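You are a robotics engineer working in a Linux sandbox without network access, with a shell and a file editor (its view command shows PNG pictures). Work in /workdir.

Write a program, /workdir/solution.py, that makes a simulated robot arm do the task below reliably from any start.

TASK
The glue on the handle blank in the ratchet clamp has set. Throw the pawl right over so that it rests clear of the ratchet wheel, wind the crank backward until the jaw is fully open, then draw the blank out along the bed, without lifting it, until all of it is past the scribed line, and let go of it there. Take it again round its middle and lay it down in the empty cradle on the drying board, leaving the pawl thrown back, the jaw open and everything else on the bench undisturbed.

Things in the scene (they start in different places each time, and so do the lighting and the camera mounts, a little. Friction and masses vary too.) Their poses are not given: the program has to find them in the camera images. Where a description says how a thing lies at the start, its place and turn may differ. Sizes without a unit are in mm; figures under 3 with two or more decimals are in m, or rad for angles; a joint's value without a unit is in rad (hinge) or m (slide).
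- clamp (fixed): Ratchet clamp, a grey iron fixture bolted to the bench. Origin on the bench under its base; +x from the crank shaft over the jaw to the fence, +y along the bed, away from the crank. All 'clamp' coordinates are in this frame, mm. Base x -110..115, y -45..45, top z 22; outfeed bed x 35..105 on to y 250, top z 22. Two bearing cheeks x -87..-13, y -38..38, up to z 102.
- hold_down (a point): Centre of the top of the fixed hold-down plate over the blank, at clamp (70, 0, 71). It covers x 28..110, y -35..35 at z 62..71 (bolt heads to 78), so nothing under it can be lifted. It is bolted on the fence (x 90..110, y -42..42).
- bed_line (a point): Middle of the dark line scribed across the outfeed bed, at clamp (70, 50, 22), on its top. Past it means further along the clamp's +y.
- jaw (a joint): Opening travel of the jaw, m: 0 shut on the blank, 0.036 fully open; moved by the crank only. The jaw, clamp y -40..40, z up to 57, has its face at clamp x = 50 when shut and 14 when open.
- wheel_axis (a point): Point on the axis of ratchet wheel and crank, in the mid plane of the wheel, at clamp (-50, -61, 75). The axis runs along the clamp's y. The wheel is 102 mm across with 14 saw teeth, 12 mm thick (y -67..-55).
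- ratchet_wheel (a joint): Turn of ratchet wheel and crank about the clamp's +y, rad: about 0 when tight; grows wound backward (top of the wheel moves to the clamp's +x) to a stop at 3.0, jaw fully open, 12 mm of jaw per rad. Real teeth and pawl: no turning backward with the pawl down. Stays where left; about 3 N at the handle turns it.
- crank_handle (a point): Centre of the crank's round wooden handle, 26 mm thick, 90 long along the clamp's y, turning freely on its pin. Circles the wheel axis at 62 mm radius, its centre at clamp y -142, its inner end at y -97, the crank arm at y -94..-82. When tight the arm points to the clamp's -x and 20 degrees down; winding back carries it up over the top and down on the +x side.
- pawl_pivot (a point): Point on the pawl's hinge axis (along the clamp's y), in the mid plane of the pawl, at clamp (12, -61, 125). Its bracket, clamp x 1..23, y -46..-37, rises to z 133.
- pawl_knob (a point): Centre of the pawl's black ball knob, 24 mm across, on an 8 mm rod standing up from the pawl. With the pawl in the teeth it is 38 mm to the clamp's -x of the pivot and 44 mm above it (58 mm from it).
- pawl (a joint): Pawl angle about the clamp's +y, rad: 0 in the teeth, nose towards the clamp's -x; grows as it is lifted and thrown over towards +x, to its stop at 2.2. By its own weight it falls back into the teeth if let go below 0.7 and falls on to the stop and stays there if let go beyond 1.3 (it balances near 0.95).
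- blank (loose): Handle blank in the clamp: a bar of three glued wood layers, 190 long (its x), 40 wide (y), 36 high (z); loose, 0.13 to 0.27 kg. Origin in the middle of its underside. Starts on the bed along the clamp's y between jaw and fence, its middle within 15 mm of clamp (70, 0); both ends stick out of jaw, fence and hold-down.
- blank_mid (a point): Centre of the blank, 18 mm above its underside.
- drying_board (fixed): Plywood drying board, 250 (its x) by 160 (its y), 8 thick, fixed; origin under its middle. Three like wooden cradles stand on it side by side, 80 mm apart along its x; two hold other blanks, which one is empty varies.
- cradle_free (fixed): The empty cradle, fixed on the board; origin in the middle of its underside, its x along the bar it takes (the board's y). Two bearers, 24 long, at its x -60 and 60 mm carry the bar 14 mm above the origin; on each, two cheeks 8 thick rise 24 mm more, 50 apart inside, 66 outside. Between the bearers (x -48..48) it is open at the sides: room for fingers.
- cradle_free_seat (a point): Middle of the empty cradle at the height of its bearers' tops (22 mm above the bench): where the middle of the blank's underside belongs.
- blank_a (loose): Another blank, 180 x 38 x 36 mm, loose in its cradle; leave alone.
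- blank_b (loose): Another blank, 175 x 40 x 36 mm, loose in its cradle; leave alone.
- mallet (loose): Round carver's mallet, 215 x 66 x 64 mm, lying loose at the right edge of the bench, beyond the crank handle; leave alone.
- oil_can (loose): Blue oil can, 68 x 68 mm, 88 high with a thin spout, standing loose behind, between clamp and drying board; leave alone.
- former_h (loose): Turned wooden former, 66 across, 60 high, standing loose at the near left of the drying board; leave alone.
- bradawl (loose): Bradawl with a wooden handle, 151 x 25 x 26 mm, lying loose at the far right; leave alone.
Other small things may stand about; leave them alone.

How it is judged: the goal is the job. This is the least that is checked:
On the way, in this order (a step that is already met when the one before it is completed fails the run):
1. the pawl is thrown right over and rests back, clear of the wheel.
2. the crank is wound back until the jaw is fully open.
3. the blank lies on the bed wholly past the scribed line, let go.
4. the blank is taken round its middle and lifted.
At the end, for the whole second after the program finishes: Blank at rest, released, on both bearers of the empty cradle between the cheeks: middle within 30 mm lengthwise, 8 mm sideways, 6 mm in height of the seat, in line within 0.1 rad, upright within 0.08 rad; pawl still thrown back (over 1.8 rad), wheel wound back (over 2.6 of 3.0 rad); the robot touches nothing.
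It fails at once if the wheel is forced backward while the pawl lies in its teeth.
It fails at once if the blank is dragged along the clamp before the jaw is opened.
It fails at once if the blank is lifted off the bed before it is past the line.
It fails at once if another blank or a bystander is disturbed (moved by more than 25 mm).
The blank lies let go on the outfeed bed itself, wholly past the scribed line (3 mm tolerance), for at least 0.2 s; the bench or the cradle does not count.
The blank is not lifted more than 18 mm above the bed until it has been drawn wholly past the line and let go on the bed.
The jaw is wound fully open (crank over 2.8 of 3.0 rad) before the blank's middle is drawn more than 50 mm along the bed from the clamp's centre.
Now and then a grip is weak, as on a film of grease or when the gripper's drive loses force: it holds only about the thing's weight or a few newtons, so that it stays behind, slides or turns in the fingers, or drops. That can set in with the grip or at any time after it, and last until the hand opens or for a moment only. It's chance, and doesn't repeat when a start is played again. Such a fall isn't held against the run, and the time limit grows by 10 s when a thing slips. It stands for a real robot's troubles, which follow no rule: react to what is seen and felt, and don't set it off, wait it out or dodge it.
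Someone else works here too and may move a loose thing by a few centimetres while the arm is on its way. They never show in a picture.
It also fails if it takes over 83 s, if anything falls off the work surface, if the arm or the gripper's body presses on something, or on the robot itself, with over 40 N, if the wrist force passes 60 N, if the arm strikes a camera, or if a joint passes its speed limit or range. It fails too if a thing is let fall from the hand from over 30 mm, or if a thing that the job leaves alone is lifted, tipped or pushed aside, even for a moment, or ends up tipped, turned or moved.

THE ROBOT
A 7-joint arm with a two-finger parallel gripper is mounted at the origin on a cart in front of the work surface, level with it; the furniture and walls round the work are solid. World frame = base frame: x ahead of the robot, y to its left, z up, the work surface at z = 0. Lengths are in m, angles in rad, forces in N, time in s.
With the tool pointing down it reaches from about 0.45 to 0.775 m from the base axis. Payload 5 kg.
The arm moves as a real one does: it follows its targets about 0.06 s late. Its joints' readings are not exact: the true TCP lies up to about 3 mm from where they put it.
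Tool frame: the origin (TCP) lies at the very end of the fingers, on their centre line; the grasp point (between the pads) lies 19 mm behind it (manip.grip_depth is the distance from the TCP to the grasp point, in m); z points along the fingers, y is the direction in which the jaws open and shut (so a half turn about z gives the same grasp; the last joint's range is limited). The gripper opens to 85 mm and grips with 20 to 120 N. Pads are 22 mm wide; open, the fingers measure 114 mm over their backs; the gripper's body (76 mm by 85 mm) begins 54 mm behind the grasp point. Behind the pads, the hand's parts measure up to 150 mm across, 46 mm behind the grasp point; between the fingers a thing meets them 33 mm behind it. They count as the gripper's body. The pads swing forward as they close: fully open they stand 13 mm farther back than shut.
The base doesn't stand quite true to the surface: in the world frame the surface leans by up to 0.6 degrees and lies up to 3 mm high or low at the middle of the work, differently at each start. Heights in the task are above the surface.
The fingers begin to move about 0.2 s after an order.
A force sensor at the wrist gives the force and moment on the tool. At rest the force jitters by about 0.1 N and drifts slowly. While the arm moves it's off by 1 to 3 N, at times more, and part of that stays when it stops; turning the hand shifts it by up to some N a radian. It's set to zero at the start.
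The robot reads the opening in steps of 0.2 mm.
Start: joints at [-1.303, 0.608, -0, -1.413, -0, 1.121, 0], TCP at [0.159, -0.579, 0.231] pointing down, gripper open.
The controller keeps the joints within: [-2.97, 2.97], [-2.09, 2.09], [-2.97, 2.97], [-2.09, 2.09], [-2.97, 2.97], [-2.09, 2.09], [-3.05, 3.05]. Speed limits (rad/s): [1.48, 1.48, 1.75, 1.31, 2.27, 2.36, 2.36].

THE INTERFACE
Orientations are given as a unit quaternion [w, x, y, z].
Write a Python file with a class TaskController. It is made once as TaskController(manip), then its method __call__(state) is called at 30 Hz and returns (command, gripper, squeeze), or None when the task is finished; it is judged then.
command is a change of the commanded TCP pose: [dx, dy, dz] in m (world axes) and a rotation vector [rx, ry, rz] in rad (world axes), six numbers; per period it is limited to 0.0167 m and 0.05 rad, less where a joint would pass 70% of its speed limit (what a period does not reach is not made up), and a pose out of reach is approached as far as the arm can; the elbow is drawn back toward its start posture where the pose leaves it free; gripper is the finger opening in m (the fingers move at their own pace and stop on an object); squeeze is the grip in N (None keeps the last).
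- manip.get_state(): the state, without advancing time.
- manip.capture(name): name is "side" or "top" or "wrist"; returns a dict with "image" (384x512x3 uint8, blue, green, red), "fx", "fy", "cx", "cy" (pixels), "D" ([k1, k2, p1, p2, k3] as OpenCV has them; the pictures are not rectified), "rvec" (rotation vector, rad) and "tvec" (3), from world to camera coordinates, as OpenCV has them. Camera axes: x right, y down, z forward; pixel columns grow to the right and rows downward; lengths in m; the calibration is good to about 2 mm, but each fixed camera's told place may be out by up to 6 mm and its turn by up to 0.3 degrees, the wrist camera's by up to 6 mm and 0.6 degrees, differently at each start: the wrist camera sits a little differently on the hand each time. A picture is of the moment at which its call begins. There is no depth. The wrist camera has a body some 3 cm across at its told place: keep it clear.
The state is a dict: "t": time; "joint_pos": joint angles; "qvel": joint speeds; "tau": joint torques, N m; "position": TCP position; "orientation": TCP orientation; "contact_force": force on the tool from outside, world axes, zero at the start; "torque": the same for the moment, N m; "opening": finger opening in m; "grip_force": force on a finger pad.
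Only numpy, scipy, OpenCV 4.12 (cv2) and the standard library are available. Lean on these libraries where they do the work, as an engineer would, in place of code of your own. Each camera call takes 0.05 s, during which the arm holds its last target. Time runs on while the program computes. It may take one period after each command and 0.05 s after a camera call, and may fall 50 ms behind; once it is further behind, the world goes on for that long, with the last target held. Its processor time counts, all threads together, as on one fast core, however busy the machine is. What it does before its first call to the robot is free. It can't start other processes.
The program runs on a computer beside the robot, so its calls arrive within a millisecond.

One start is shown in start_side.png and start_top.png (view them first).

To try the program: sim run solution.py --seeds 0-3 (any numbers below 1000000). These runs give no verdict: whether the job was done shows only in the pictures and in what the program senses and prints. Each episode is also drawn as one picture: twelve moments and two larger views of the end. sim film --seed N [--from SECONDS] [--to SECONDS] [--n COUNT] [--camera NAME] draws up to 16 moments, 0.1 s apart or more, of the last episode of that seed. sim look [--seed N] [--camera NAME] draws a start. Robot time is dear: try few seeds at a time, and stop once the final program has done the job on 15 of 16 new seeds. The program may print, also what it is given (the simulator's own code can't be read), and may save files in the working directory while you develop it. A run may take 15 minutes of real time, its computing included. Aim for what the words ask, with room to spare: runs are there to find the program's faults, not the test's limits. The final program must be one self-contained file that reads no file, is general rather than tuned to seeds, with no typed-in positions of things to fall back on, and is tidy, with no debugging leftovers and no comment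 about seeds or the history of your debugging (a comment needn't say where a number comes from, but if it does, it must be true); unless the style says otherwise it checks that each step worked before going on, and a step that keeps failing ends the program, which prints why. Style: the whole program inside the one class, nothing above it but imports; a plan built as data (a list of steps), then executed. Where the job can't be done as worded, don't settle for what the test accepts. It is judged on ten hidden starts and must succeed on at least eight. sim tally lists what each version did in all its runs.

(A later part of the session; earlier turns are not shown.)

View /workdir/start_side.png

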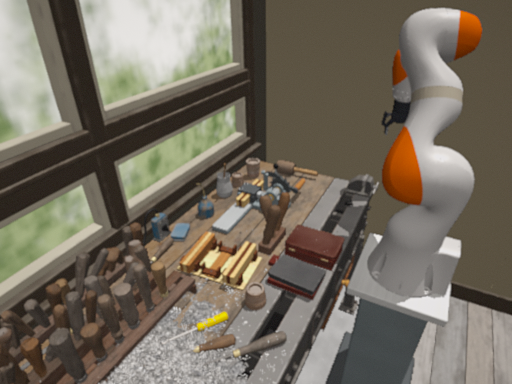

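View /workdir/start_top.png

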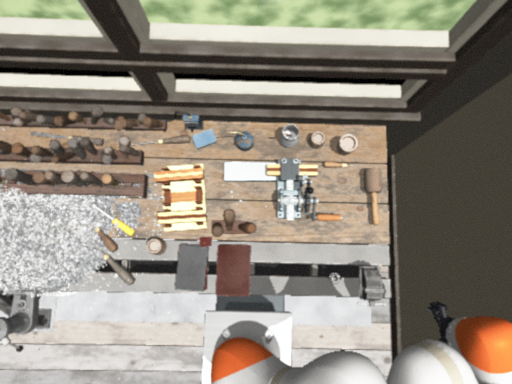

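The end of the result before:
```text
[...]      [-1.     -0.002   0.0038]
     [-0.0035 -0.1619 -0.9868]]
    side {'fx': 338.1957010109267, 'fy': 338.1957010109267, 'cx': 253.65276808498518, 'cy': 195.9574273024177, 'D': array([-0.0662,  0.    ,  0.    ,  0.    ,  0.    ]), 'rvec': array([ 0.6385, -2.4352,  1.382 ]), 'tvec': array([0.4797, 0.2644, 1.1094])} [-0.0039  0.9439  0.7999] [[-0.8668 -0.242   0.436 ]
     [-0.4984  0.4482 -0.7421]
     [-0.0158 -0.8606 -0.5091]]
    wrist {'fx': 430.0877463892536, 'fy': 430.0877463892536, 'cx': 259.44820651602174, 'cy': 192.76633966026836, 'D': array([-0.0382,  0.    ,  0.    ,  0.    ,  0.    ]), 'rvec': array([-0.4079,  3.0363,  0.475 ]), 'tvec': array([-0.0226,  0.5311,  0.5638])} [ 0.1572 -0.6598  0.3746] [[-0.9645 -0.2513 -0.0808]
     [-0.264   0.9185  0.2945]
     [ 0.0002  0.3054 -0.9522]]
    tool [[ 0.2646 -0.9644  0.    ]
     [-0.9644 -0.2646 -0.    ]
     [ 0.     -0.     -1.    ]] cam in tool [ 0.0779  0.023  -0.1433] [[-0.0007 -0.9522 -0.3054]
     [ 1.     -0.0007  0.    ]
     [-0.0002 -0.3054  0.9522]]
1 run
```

```bash
cd /workdir; cat > dev/coarse.py <<'E'
import numpy as np, cv2, pickle, time
from scipy.spatial.transform import Rotation as R
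def project(c,P):
    K=np.array([[c['fx'],0,c['cx']],[0,c['fy'],c['cy']],[0,0,1]])
    Q=P@R.from_rotvec(np.ravel(c['rvec'])).as_matrix().T+np.ravel(c['tvec'])
    n=Q[...,:2]/Q[...,2:]; r2=(n**2).sum(-1,keepdims=True)
    return n*(1+c['D'][0]*r2)*[c['fx'],c['fy']]+[c['cx'],c['cy']]
STEP=.004
def ortho(c,z=.022):
    X,Y=np.meshgrid(np.arange(.15,1.1,STEP),np.arange(-.7,.7,STEP))
    uv=project(c,np.dstack([X,Y,np.full_like(X,z)])).astype(np.float32)
    return cv2.remap(c['image'],uv[...,0],uv[...,1],cv2.INTER_LINEAR),X,Y
def match(f,X,Y,patches,half):
    g=np.arange(-half,half+1)*STEP*1000; u,v=np.meshgrid(g,g); best=(-1e9,)
    for yaw in np.arange(-.7,.71,.04):
        a,b=u*np.cos(yaw)+v*np.sin(yaw),-u*np.sin(yaw)+v*np.cos(yaw)
        k=np.zeros(u.shape,np.float32)
        for x0,x1,y0,y1,w in patches:
            m=(a>=x0)&(a<x1)&(b>=y0)&(b<y1); k[m]+=w/m.sum()
        s=cv2.filter2D(f,-1,k); _,mx,_,(i,j)=cv2.minMaxLoc(s)
        if mx>best[0]: best=(mx,X[j,i],Y[j,i],yaw)
    return best
def coarse(c):
    o,X,Y=ortho(c); o=o.astype(np.float32)
    pale=o.min(2); yellow=np.clip(np.minimum(o[...,2],o[...,1]*1.3)-.5*o[...,0],0,255)
    cl=match(pale,X,Y,[(35,105,115,250,1),(15,33,60,250,-.25),(107,125,60,250,-.25),(35,105,252,272,-.25),(42,100,-32,32,-.5),(-105,-10,-42,42,.5),(-105,10,50,75,-.25)],75)
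    bd=match(yellow,X,Y,[(-125,125,-80,80,1),(-145,-127,-80,80,-.25),(127,145,-80,80,-.25),(-125,125,-105,-82,-.25),(-125,125,82,105,-.25)],45)
    return cl,bd,pale,yellow
if __name__=='__main__':
    c=pickle.load(open('dev/data/p0.pkl','rb'))['top']; out=[]
    for i in range(1,9):
        c['image']=cv2.imread(f'pics/look_{i}.png'); t=time.time(); cl,bd,p,y=coarse(c); print(np.round(cl,3),np.round(bd,3),time.time()-t)
E
python3 dev/coarse.py
```

```text
[138.94    0.53   -0.228  -0.22 ] [36.492  0.582  0.26  -0.3  ] 0.4976069927215576
[127.884   1.03    0.636   0.34 ] [ 4.2905e+01  7.9000e-01 -4.1600e-01 -2.0000e-02] 0.5173215866088867
[144.517   1.062   0.696  -0.34 ] [ 3.865e+01  7.780e-01 -4.200e-01  2.000e-02] 0.5107250213623047
[ 1.41344e+02  5.58000e-01 -1.92000e-01  2.00000e-02] [ 4.073e+01  7.740e-01 -4.280e-01  2.000e-02] 0.41279125213623047
[ 1.42212e+02  5.98000e-01 -1.28000e-01 -1.40000e-01] [ 5.0557e+01  7.5000e-01 -4.1600e-01  2.0000e-02] 0.5870587825775146
[ 1.43959e+02  1.06200e+00  1.12000e-01 -3.40000e-01] [ 5.4561e+01  7.5800e-01 -4.1600e-01  2.0000e-02] 0.4958610534667969
[ 1.28876e+02  5.86000e-01 -1.96000e-01 -1.00000e-01] [ 4.0348e+01  7.6200e-01 -4.2400e-01 -2.0000e-02] 0.47102928161621094
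[ 1.34108e+02  5.90000e-01 -1.60000e-01 -1.00000e-01] [ 4.3314e+01  7.8600e-01 -4.0000e-01 -2.0000e-02] 0.5414831638336182
```

```bash
cd /workdir; cat > /tmp/a.py <<'E'
import sys; sys.path.insert(0,'dev')
from coarse import *
c=pickle.load(open('dev/data/p0.pkl','rb'))['top']
rows=[]
for i in (1,3,5,7):
    c['image']=cv2.imread(f'pics/look_{i}.png')
    o,X,Y=ortho(c); f=o.astype(np.float32)
    wood=np.clip(f[...,2]*1.0+f[...,1]*0.5-f[...,0]*.8,0,255)
    rows.append(np.vstack([o.transpose(1,0,2)[::-1,::-1][50:200],cv2.cvtColor(wood.T[::-1,::-1][50:200].astype(np.uint8),8)]))
cv2.imwrite('/tmp/t.png',cv2.resize(np.vstack([np.hstack(rows[:2]),np.hstack(rows[2:])]),None,fx=2,fy=2))
E
python3 /tmp/a.py
```

View /tmp/t.png

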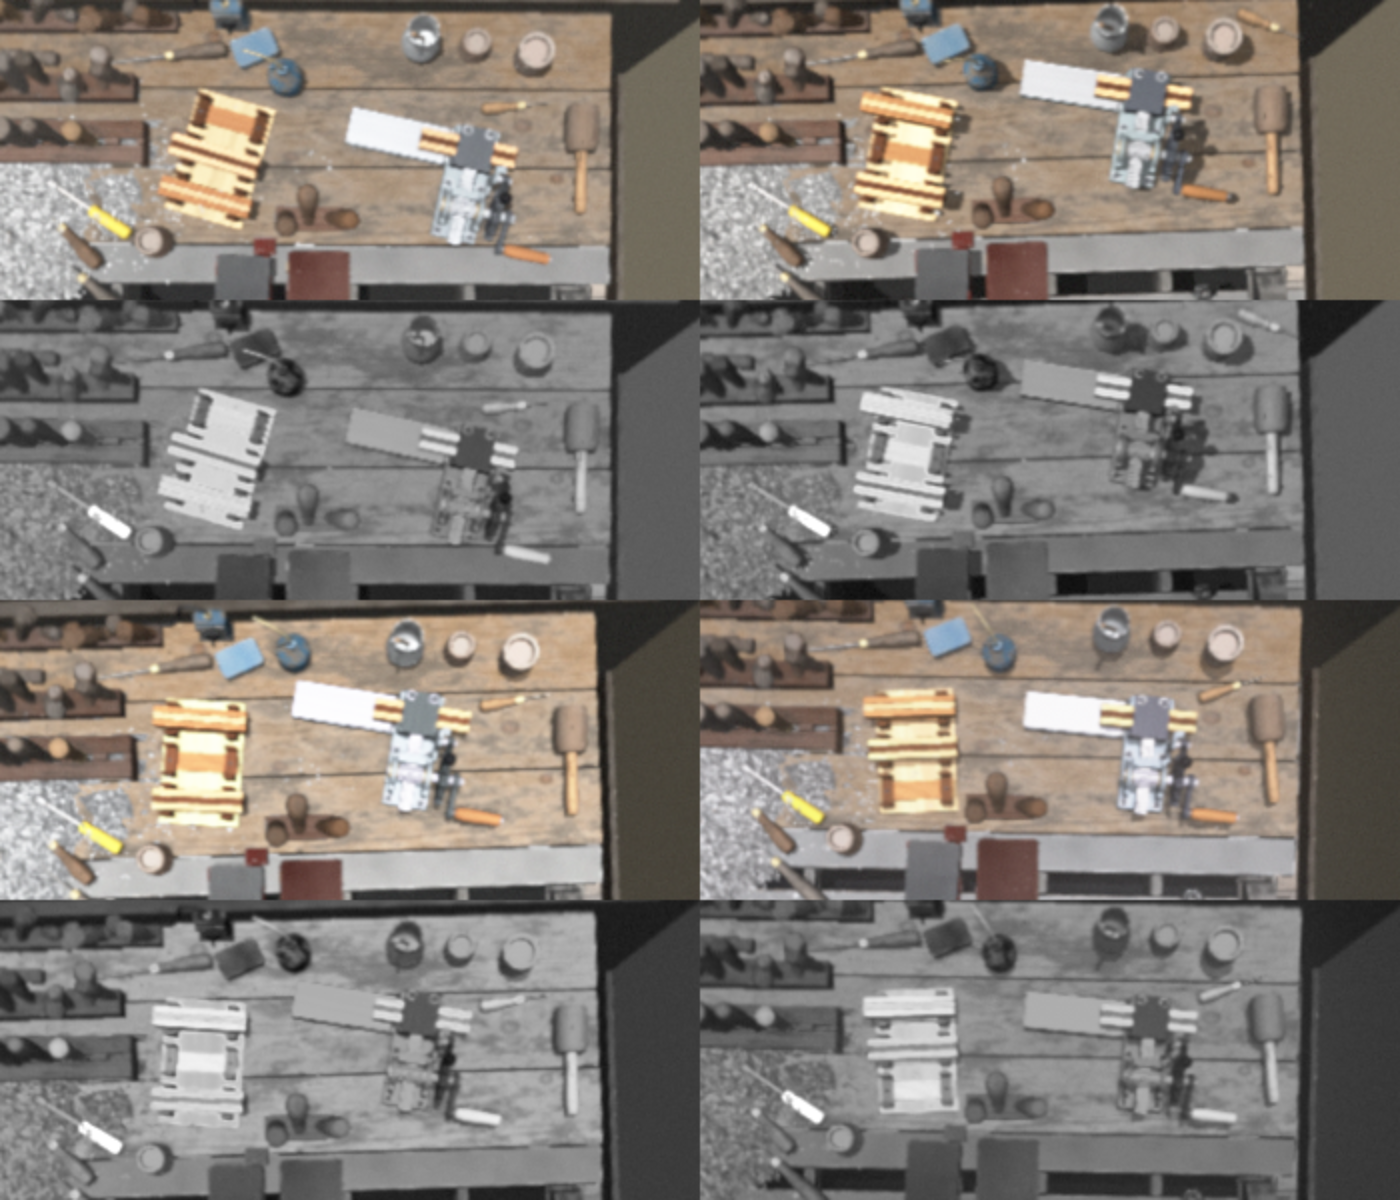

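```bash
cd /workdir; cat > dev/coarse.py <<'E'
import numpy as np, cv2, pickle, time
from scipy.spatial.transform import Rotation as R
def project(c,P):
    Q=P@R.from_rotvec(np.ravel(c['rvec'])).as_matrix().T+np.ravel(c['tvec'])
    n=Q[...,:2]/Q[...,2:]; r2=(n**2).sum(-1,keepdims=True)
    return n*(1+c['D'][0]*r2)*[c['fx'],c['fy']]+[c['cx'],c['cy']]
STEP=.005
def ortho(c,z=.03):
    X,Y=np.meshgrid(np.arange(.3,.92,STEP),np.arange(-.6,.6,STEP))
    uv=project(c,np.dstack([X,Y,np.full_like(X,z)])).astype(np.float32)
    return cv2.remap(c['image'],uv[...,0],uv[...,1],cv2.INTER_LINEAR),X,Y
def match(X,Y,layers,half):
    g=np.arange(-half,half+1)*STEP*1000; u,v=np.meshgrid(g,g); best=(-1e9,)
    for yaw in np.arange(-.8,.81,.04):
        a,b=u*np.cos(yaw)+v*np.sin(yaw),-u*np.sin(yaw)+v*np.cos(yaw)
        s=0
        for f,patches in layers:
            k=np.zeros(u.shape,np.float32)
            for x0,x1,y0,y1,w in patches:
                m=(a>=x0)&(a<x1)&(b>=y0)&(b<y1); k[m]+=w/m.sum()
            s=s+cv2.filter2D(f,-1,k,borderType=cv2.BORDER_CONSTANT)
        _,mx,_,(i,j)=cv2.minMaxLoc(s)
        if mx>best[0]: best=(mx,X[j,i],Y[j,i],yaw)
    return best
def coarse(c):
    o,X,Y=ortho(c); o=o.astype(np.float32); o/=np.median(o[...,2])
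    pale=np.clip((o.min(2)-.8)/.4,0,1); wood=np.clip((o[...,2]-o[...,0]-.3)/.2,0,1)*np.clip((o[...,2]-1.15)/.2,0,1)
    cl=match(X,Y,[(pale,[(35,105,115,250,1),(15,33,60,250,-.3),(107,125,60,250,-.3),(35,105,252,272,-.3),(42,100,-32,32,-.5),(-105,-10,-42,42,.5),(-105,10,50,75,-.3)]),(wood,[(55,95,-80,-45,.5),(55,95,45,80,.5)])],58)
    bd=match(X,Y,[(wood,[(-125,125,-80,80,1),(-145,-127,-80,80,-.15),(127,145,-80,80,-.15),(-125,125,-105,-82,-.25),(-125,125,82,105,-.25)])],35)
    return cl,bd
if __name__=='__main__':
    np.set_printoptions(suppress=True)
    c=pickle.load(open('dev/data/p0.pkl','rb'))['top']; out=[]
    for i in range(1,9):
        c['image']=cv2.imread(f'pics/look_{i}.png'); t=time.time(); cl,bd=coarse(c); print(np.round(cl,3),np.round(bd,3),time.time()-t)
E
python3 dev/coarse.py
cat dev/coarse.py | sed '/^if __name__/,$d' > dev/survey.py; cat >> dev/survey.py <<'E'
import glob
def down(yaw): return R.from_euler('z',yaw)*R.from_euler('x',np.pi)
class TaskController:
    def __init__(s,m): s.m=m; s.g=s.run(); s.views=[]; s.open=.085
    def __call__(s,st):
        s.st=st
        d=next(s.g,None)
        return None if d is None else (d,s.open,20)
    def pose(s): return s.st['position'].copy(),R.from_quat(s.st['orientation'],scalar_first=True)
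    def go(s,p,r,v=.25):
        for it in range(2):
            p0,r0=s.pose(); dp=p-p0; dr=(r*r0.inv()).as_rotvec()
            if it and np.linalg.norm(dp)<.004: break
            n=int(max(np.linalg.norm(dp)/v,np.linalg.norm(dr)/1.,.3)*30*1.4)
            w=np.diff(.5-.5*np.cos(np.linspace(0,np.pi,n+1)))
            for k in w: yield np.r_[dp,dr]*k
            tr=[]
            for i in range(9):
                yield np.zeros(6); tr.append(np.linalg.norm(s.pose()[0]-p)*1e3)
            print(round(s.st['t'],2),np.round(tr,2),np.round((s.pose()[0]-p)*1e3,2),np.round(s.st['contact_force'],1),np.round(s.st['joint_pos'],2))
    def snap(s,n='wrist'):
        c=s.m.capture(n); c['st']=s.st; c['name']=n; s.views.append(c)
    def run(s):
        np.set_printoptions(suppress=True)
        s.snap('top'); s.snap('side'); cl,bd=coarse(s.views[0]); print(cl,bd)
        yield np.zeros(6)
        def W(f,x,y,z): return np.array([f[1],f[2],0])+R.from_euler('z',f[3]).apply([x,y,z])
        p,r=s.pose(); yield from s.go(p+[0,0,.05],r)
        for f,x,y,z,a in [(cl,.0,-.03,.28,0),(cl,.02,-.03,.28,-np.pi/2),(cl,.07,.14,.22,-np.pi/2),(bd,0,0,.27,-np.pi/2),(bd,0,0,.27,0),(bd,0,0,.27,np.pi/2),(cl,.04,.05,.28,np.pi/2)]:
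            yield from s.go(W(f,x,y,z),down(f[3]+a)); s.snap()
        pickle.dump(dict(views=s.views,cl=cl,bd=bd),open(f'dev/data/s{len(glob.glob("dev/data/s*.pkl"))}.pkl','wb'))
E
sim run dev/survey.py --seeds 0
```

```text
[ 1.766  0.53  -0.23  -0.2  ] [ 0.43   0.58   0.255 -0.28 ] 0.5376095771789551
[ 1.725  0.57  -0.175  0.16 ] [ 0.432  0.63   0.285 -0.04 ] 0.46425890922546387
[ 1.8    0.64  -0.185 -0.12 ] [ 0.383  0.59   0.285 -0.12 ] 0.37382054328918457
[ 1.506  0.555 -0.19   0.   ] [ 0.355  0.61   0.26  -0.04 ] 0.3865392208099365
[ 1.395  0.595 -0.125 -0.16 ] [0.196 0.6   0.27  0.44 ] 0.3873894214630127
[ 1.224  0.605 -0.18  -0.08 ] [ 0.19   0.575  0.265 -0.52 ] 0.48171091079711914
[ 1.167  0.585 -0.19  -0.12 ] [0.283 0.595 0.265 0.08 ] 0.428577184677124
[ 1.66   0.585 -0.16  -0.12 ] [ 0.35   0.62   0.315 -0.08 ] 0.4933507442474365
seed 0: ran (19.52 s, 0.2 s of it while the program computed)
  peaks (forces smoothed over 0.04 s; joint_speed as a share of its limit): {'wrist_N': 2.64, 'joint_speed': 0.46}
  printed:
    (1.765714406967163, np.float64(0.5300000000000002), np.float64(-0.22999999999999965), np.float64(-0.1999999999999995)) (0.43046656250953674, np.float64(0.5800000000000003), np.float64(0.2550000000000008), np.float64(-0.2799999999999996))
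    1.03 [0.49 0.34 0.31 0.19 0.1  0.05 0.02 0.01 0.  ] [-0.  0.  0.] [ 0.   0.2 -0.1] [-1.3   0.56 -0.   -1.35 -0.    1.23  0.  ]
    4.03 [0.06 0.09 0.09 0.05 0.03 0.02 0.01 0.01 0.  ] [-0.  0.  0.] [-1.5 -0.4 -0.1] [-0.6   0.53  0.21 -1.41 -0.11  1.21 -0.18]
    6.55 [0.01 0.01 0.02 0.02 0.02 0.01 0.01 0.01 0.01] [ 0.01 -0.   -0.  ] [ 0.5 -0.1 -0.1] [-0.38  0.57 -0.11 -1.34  0.07  1.23  1.27]
    7.93 [0.18 0.27 0.18 0.09 0.06 0.02 0.02 0.   0.01] [-0.01 -0.01  0.  ] [ 0.7 -0.  -0.1] [-0.14  0.7  -0.04 -1.29  0.03  1.15  1.58]
    10.32 [0.08 0.12 0.12 0.08 0.04 0.03 0.02 0.01 0.01] [0.01 0.01 0.  ] [ 0.5 -0.3 -0.1] [ 0.41  0.65  0.01 -1.24 -0.01  1.25  2.27]
    12.83 [0.01 0.01 0.   0.02 0.01 0.01 0.01 0.   0.01] [-0.01 -0.   -0.  ] [-1.  -0.3  0. ] [ 0.29  0.66  0.2  -1.24 -0.13  1.26  0.78]
    15.35 [0.01 0.01 0.01 0.   0.01 0.   0.01 0.01 0.01] [0.   0.01 0.  ] [-1.3 -2.3  0.2] [ 0.25  0.66  0.28 -1.24 -0.18  1.26 -0.76]
    18.17 [0.05 0.04 0.06 0.04 0.02 0.01 0.01 0.01 0.01] [ 0.01 -0.01 -0.  ] [-0.9 -1.9 -0. ] [-0.35  0.58  0.05 -1.32 -0.03  1.24 -1.67]
seed 0 drawn, picture: /workdir/pics/film_2_0.png
1 run
```

```bash
cd /workdir; python3 -c "
import cv2,pickle,numpy as np
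d=pickle.load(open('dev/data/s0.pkl','rb'))
v=[cv2.resize(c['image'],None,fx=1.8,fy=1.8,interpolation=cv2.INTER_CUBIC) for c in d['views'][1:]]
cv2.imwrite('/tmp/a.png',np.vstack([np.hstack([v[1],v[2]]),np.hstack([v[3],v[7]])]))
cv2.imwrite('/tmp/b.png',np.vstack([np.hstack([v[4],v[5]]),np.hstack([v[6],v[0]])]))"
```

View /tmp/a.png

View /tmp/b.png

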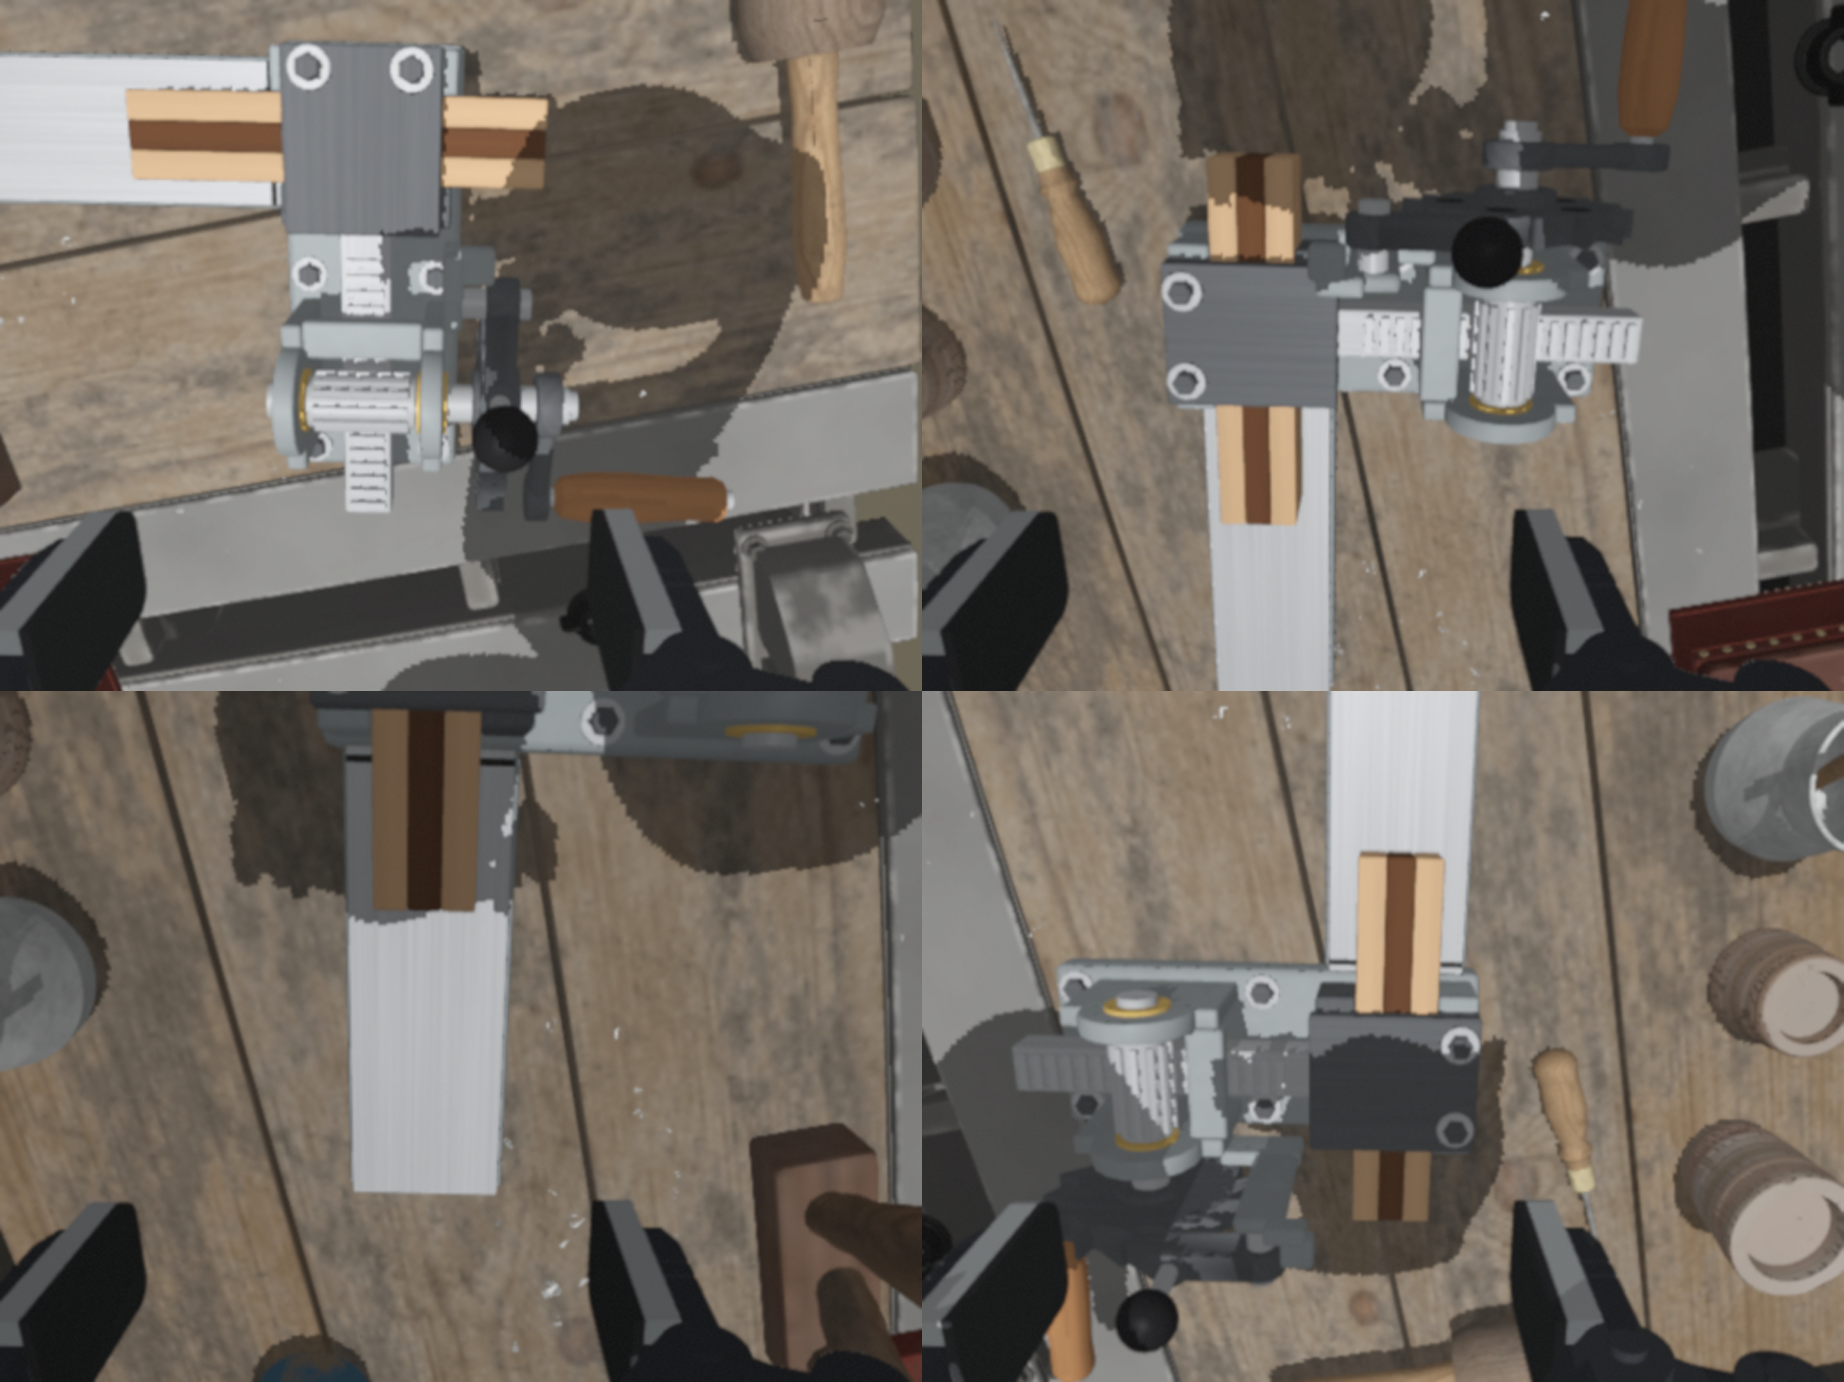

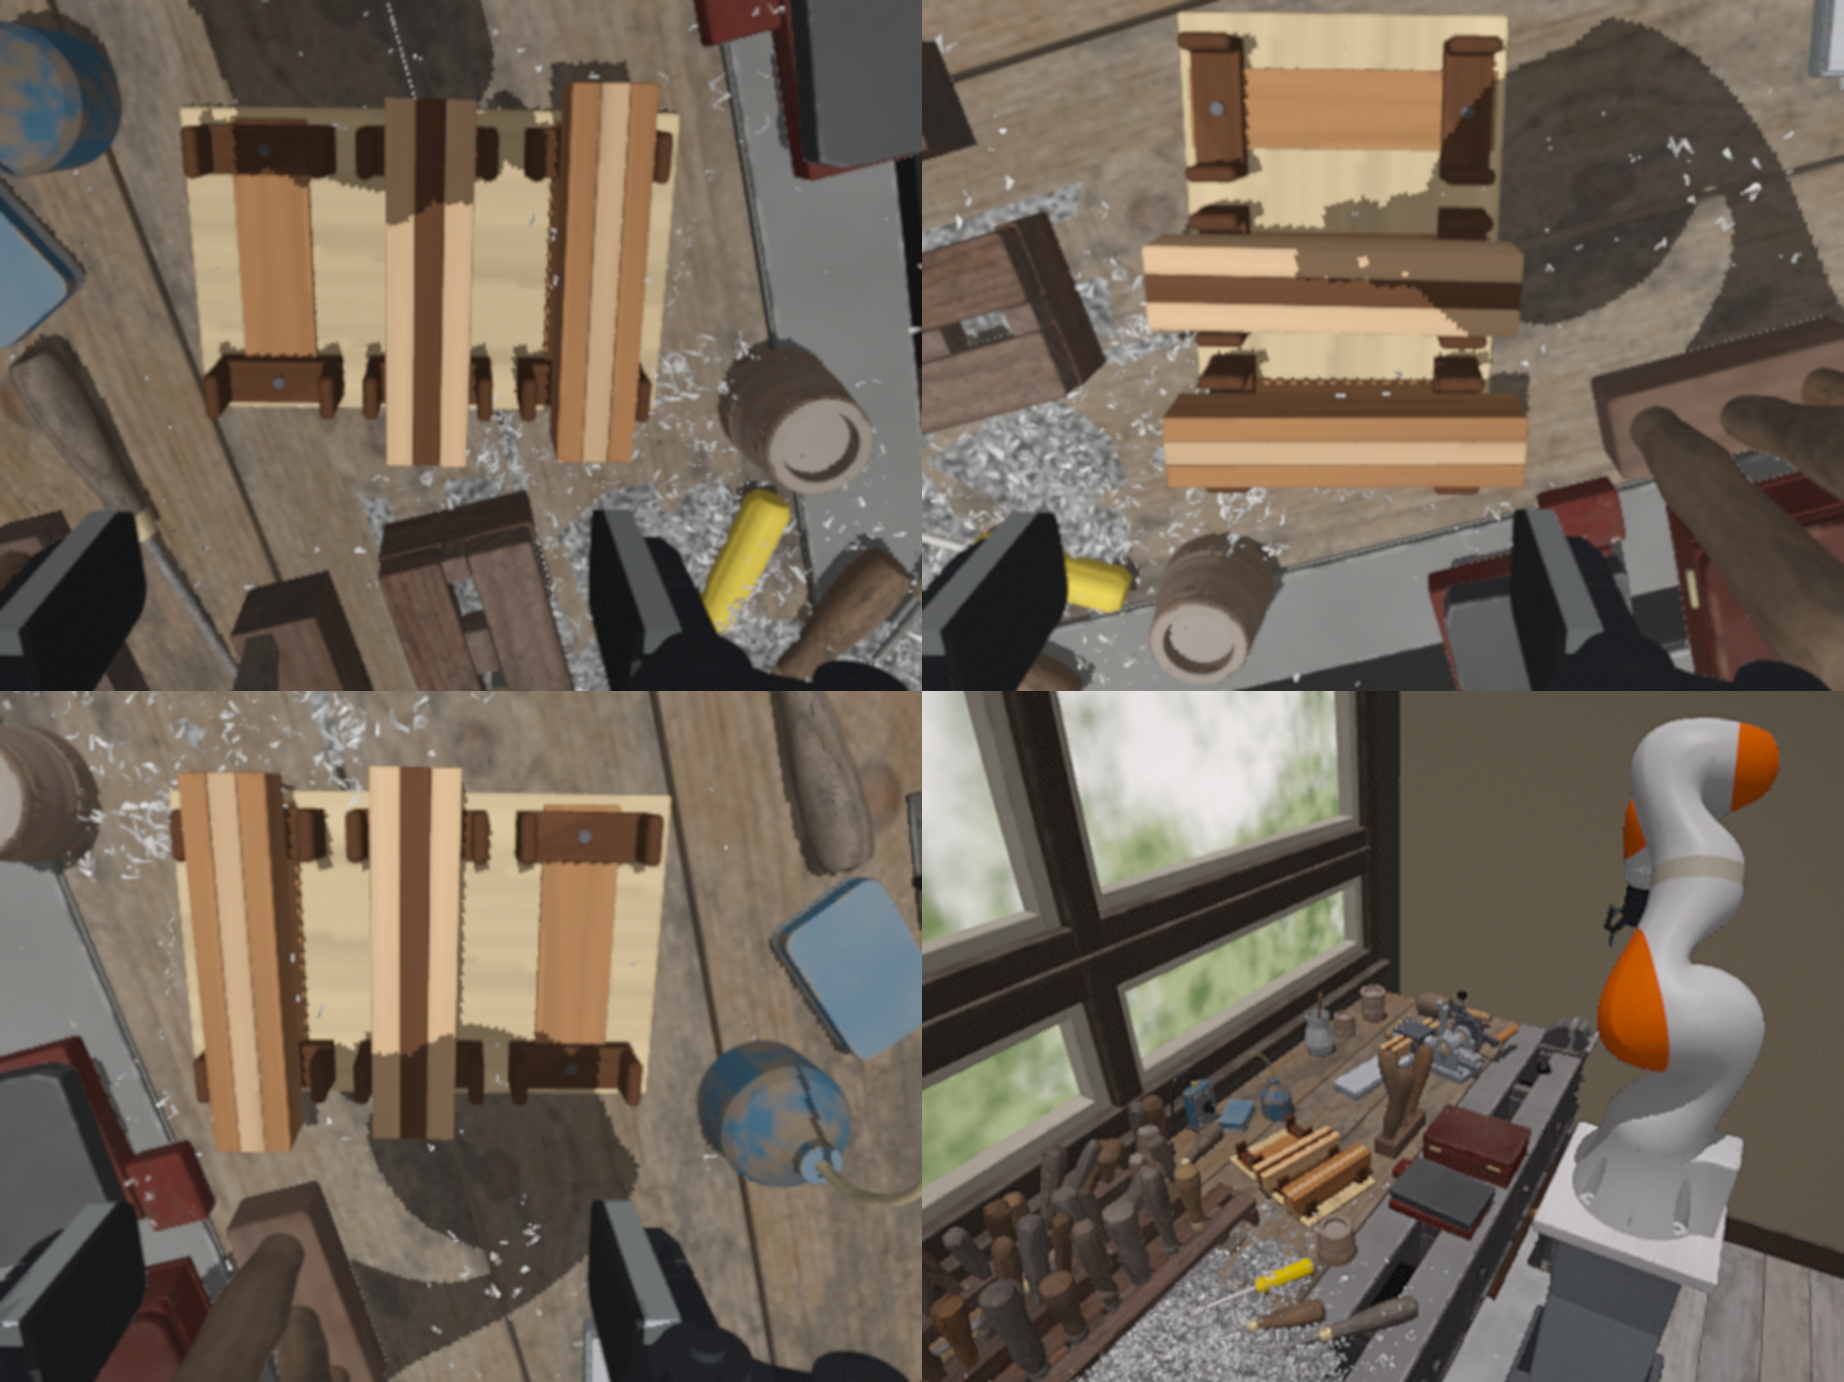

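```bash
cd /workdir; python3 -c "
import cv2,pickle,numpy as np
d=pickle.load(open('dev/data/s0.pkl','rb'))
a=d['views'][0]['image'];b=d['views'][1]['image']
def crop(im,x0,y0,x1,y1,k):
    o=cv2.resize(im[y0:y1,x0:x1],None,fx=k,fy=k,interpolation=cv2.INTER_CUBIC)
    for x in range(x0,x1,20): cv2.putText(o,str(x),((x-x0)*k,12),0,.4,(0,255,0)); cv2.line(o,((x-x0)*k+k//2,12),((x-x0)*k+k//2,o.shape[0]),(0,160,0))
    for y in range(y0,y1,20): cv2.putText(o,str(y),(0,(y-y0)*k),0,.4,(0,255,0)); cv2.line(o,(0,(y-y0)*k+k//2),(o.shape[1],(y-y0)*k+k//2),(0,160,0))
    return o
cv2.imwrite('/tmp/a.png',np.vstack([crop(a,80,100,340,260,6),crop(b,80,160,340,320,6)]))"
```

View /tmp/a.png

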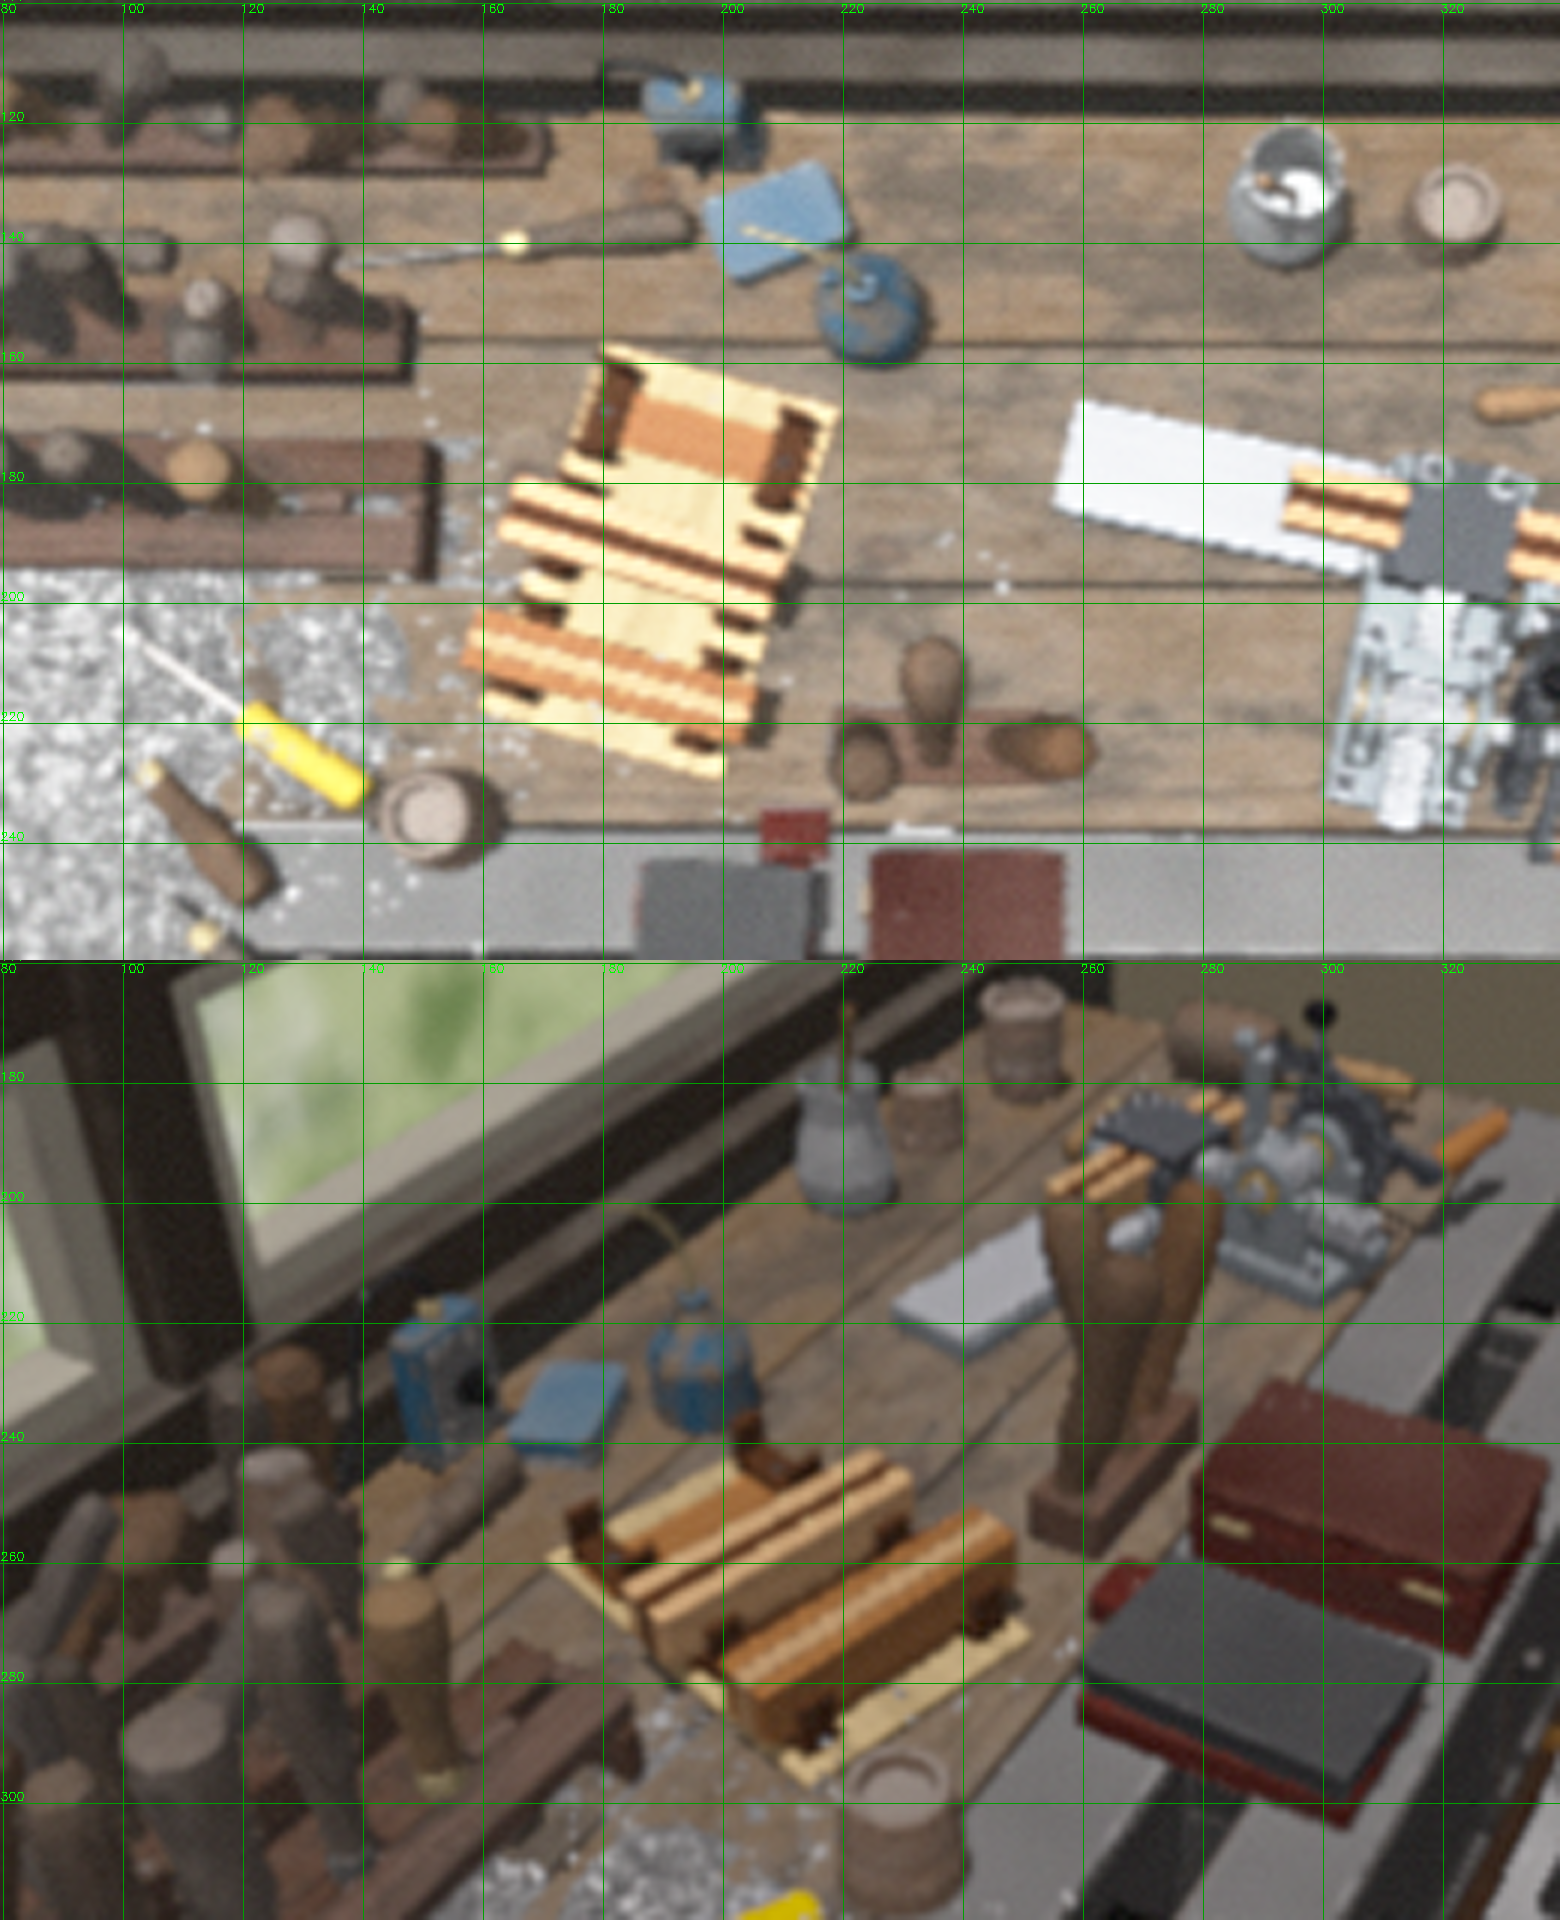

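```bash
cd /workdir; cat > /tmp/a.py <<'E'
import cv2,pickle,numpy as np
from scipy.spatial.transform import Rotation as R
d=pickle.load(open('dev/data/s0.pkl','rb'))
def ray(c,uv):
    K=np.array([[c['fx'],0,c['cx']],[0,c['fy'],c['cy']],[0,0,1]]);n=cv2.undistortPoints(np.float64([[uv]]),K,c['D']).ravel()
    Rc=R.from_rotvec(np.ravel(c['rvec'])).as_matrix(); v=Rc.T@np.r_[n,1]; return -Rc.T@np.ravel(c['tvec']),v/np.linalg.norm(v)
for nm,a,b in [('r1',(257,224),(279,198)),('r2',(235,210),(258,201)),('r3',(223,228),(267,212)),('spout',(204,138),(183,200)),('orange',(112,177),(147,266)),('grey',(129,139),(125,243)),('brush',(290,130),(221,167)),('knob',(338,213),(299.5,168.5))]:
    rs=[ray(d['views'][0],a),ray(d['views'][1],b)]
    A=sum(np.eye(3)-np.outer(v,v) for o,v in rs);B=sum((np.eye(3)-np.outer(v,v))@o for o,v in rs);p=np.linalg.solve(A,B)
    print(nm,p.round(3),np.linalg.norm(np.cross(p-rs[0][0],rs[0][1])).round(4))
for c in d['views'][2:]:
    st=c['st'];Rt=R.from_quat(st['orientation'],scalar_first=True).as_matrix();Rc=R.from_rotvec(np.ravel(c['rvec'])).as_matrix();p=-Rc.T@np.ravel(c['tvec'])
    print((Rt.T@(p-st['position'])).round(4),R.from_matrix(Rt.T@Rc.T).as_rotvec().round(4))
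E
python3 /tmp/a.py
```

```text
r1 [ 0.45  -0.004  0.17 ] 0.0026
r2 [0.496 0.07  0.185] 0.0032
r3 [0.437 0.111 0.181] 0.0015
spout [0.747 0.181 0.176] 0.0073
orange [0.609 0.497 0.173] 0.006
grey [0.749 0.449 0.165] 0.0041
brush [ 0.784 -0.12   0.17 ] 0.0021
knob [ 0.489 -0.284  0.159] 0.0027
[ 0.0779  0.023  -0.1433] [-0.2437 -0.2435  1.5577]
[ 0.0779  0.023  -0.1433] [-0.2437 -0.2435  1.5577]
[ 0.0779  0.023  -0.1433] [-0.2437 -0.2435  1.5577]
[ 0.0779  0.023  -0.1433] [-0.2437 -0.2435  1.5577]
[ 0.0779  0.023  -0.1433] [-0.2437 -0.2435  1.5577]
[ 0.0779  0.023  -0.1433] [-0.2437 -0.2435  1.5577]
[ 0.0779  0.023  -0.1433] [-0.2437 -0.2435  1.5577]
```

```bash
cd /workdir; cat > /tmp/a.py <<'E'
import sys; sys.path.insert(0,'dev')
from coarse import *
d=pickle.load(open('dev/data/s0.pkl','rb'))
out=[]
for i in (3,5):
    c=d['views'][i]; im=c['image'].astype(np.float32)+8
    L=np.log(im.mean(2)); C=np.log(im[...,2]/im[...,0])
    out.append(np.hstack([np.clip((L-2.5)*80,0,255),np.clip(C*250+60,0,255)]))
c=d['views'][4]; st=c['st'];Rt=R.from_quat(st['orientation'],scalar_first=True)
o=cv2.resize(c['image'][260:],None,fx=3,fy=3,interpolation=cv2.INTER_CUBIC); o=(255*(o/255.)**.6).astype(np.uint8)
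for s in (-1,1):
    P=np.array([[11,s*42.7,-45],[11,s*42.7,-13],[-11,s*42.7,-13],[-11,s*42.7,-45]])/1e3
    uv=project(c,st['position']+Rt.apply(P)); cv2.polylines(o,[np.int32((uv-[0,260])*3+1)],False,(0,255,0))
cv2.imwrite('/tmp/a.png',np.vstack([cv2.cvtColor(cv2.resize(np.vstack(out),None,fx=1.5,fy=1.5).astype(np.uint8),8),o]))
E
python3 /tmp/a.py
```

View /tmp/a.png

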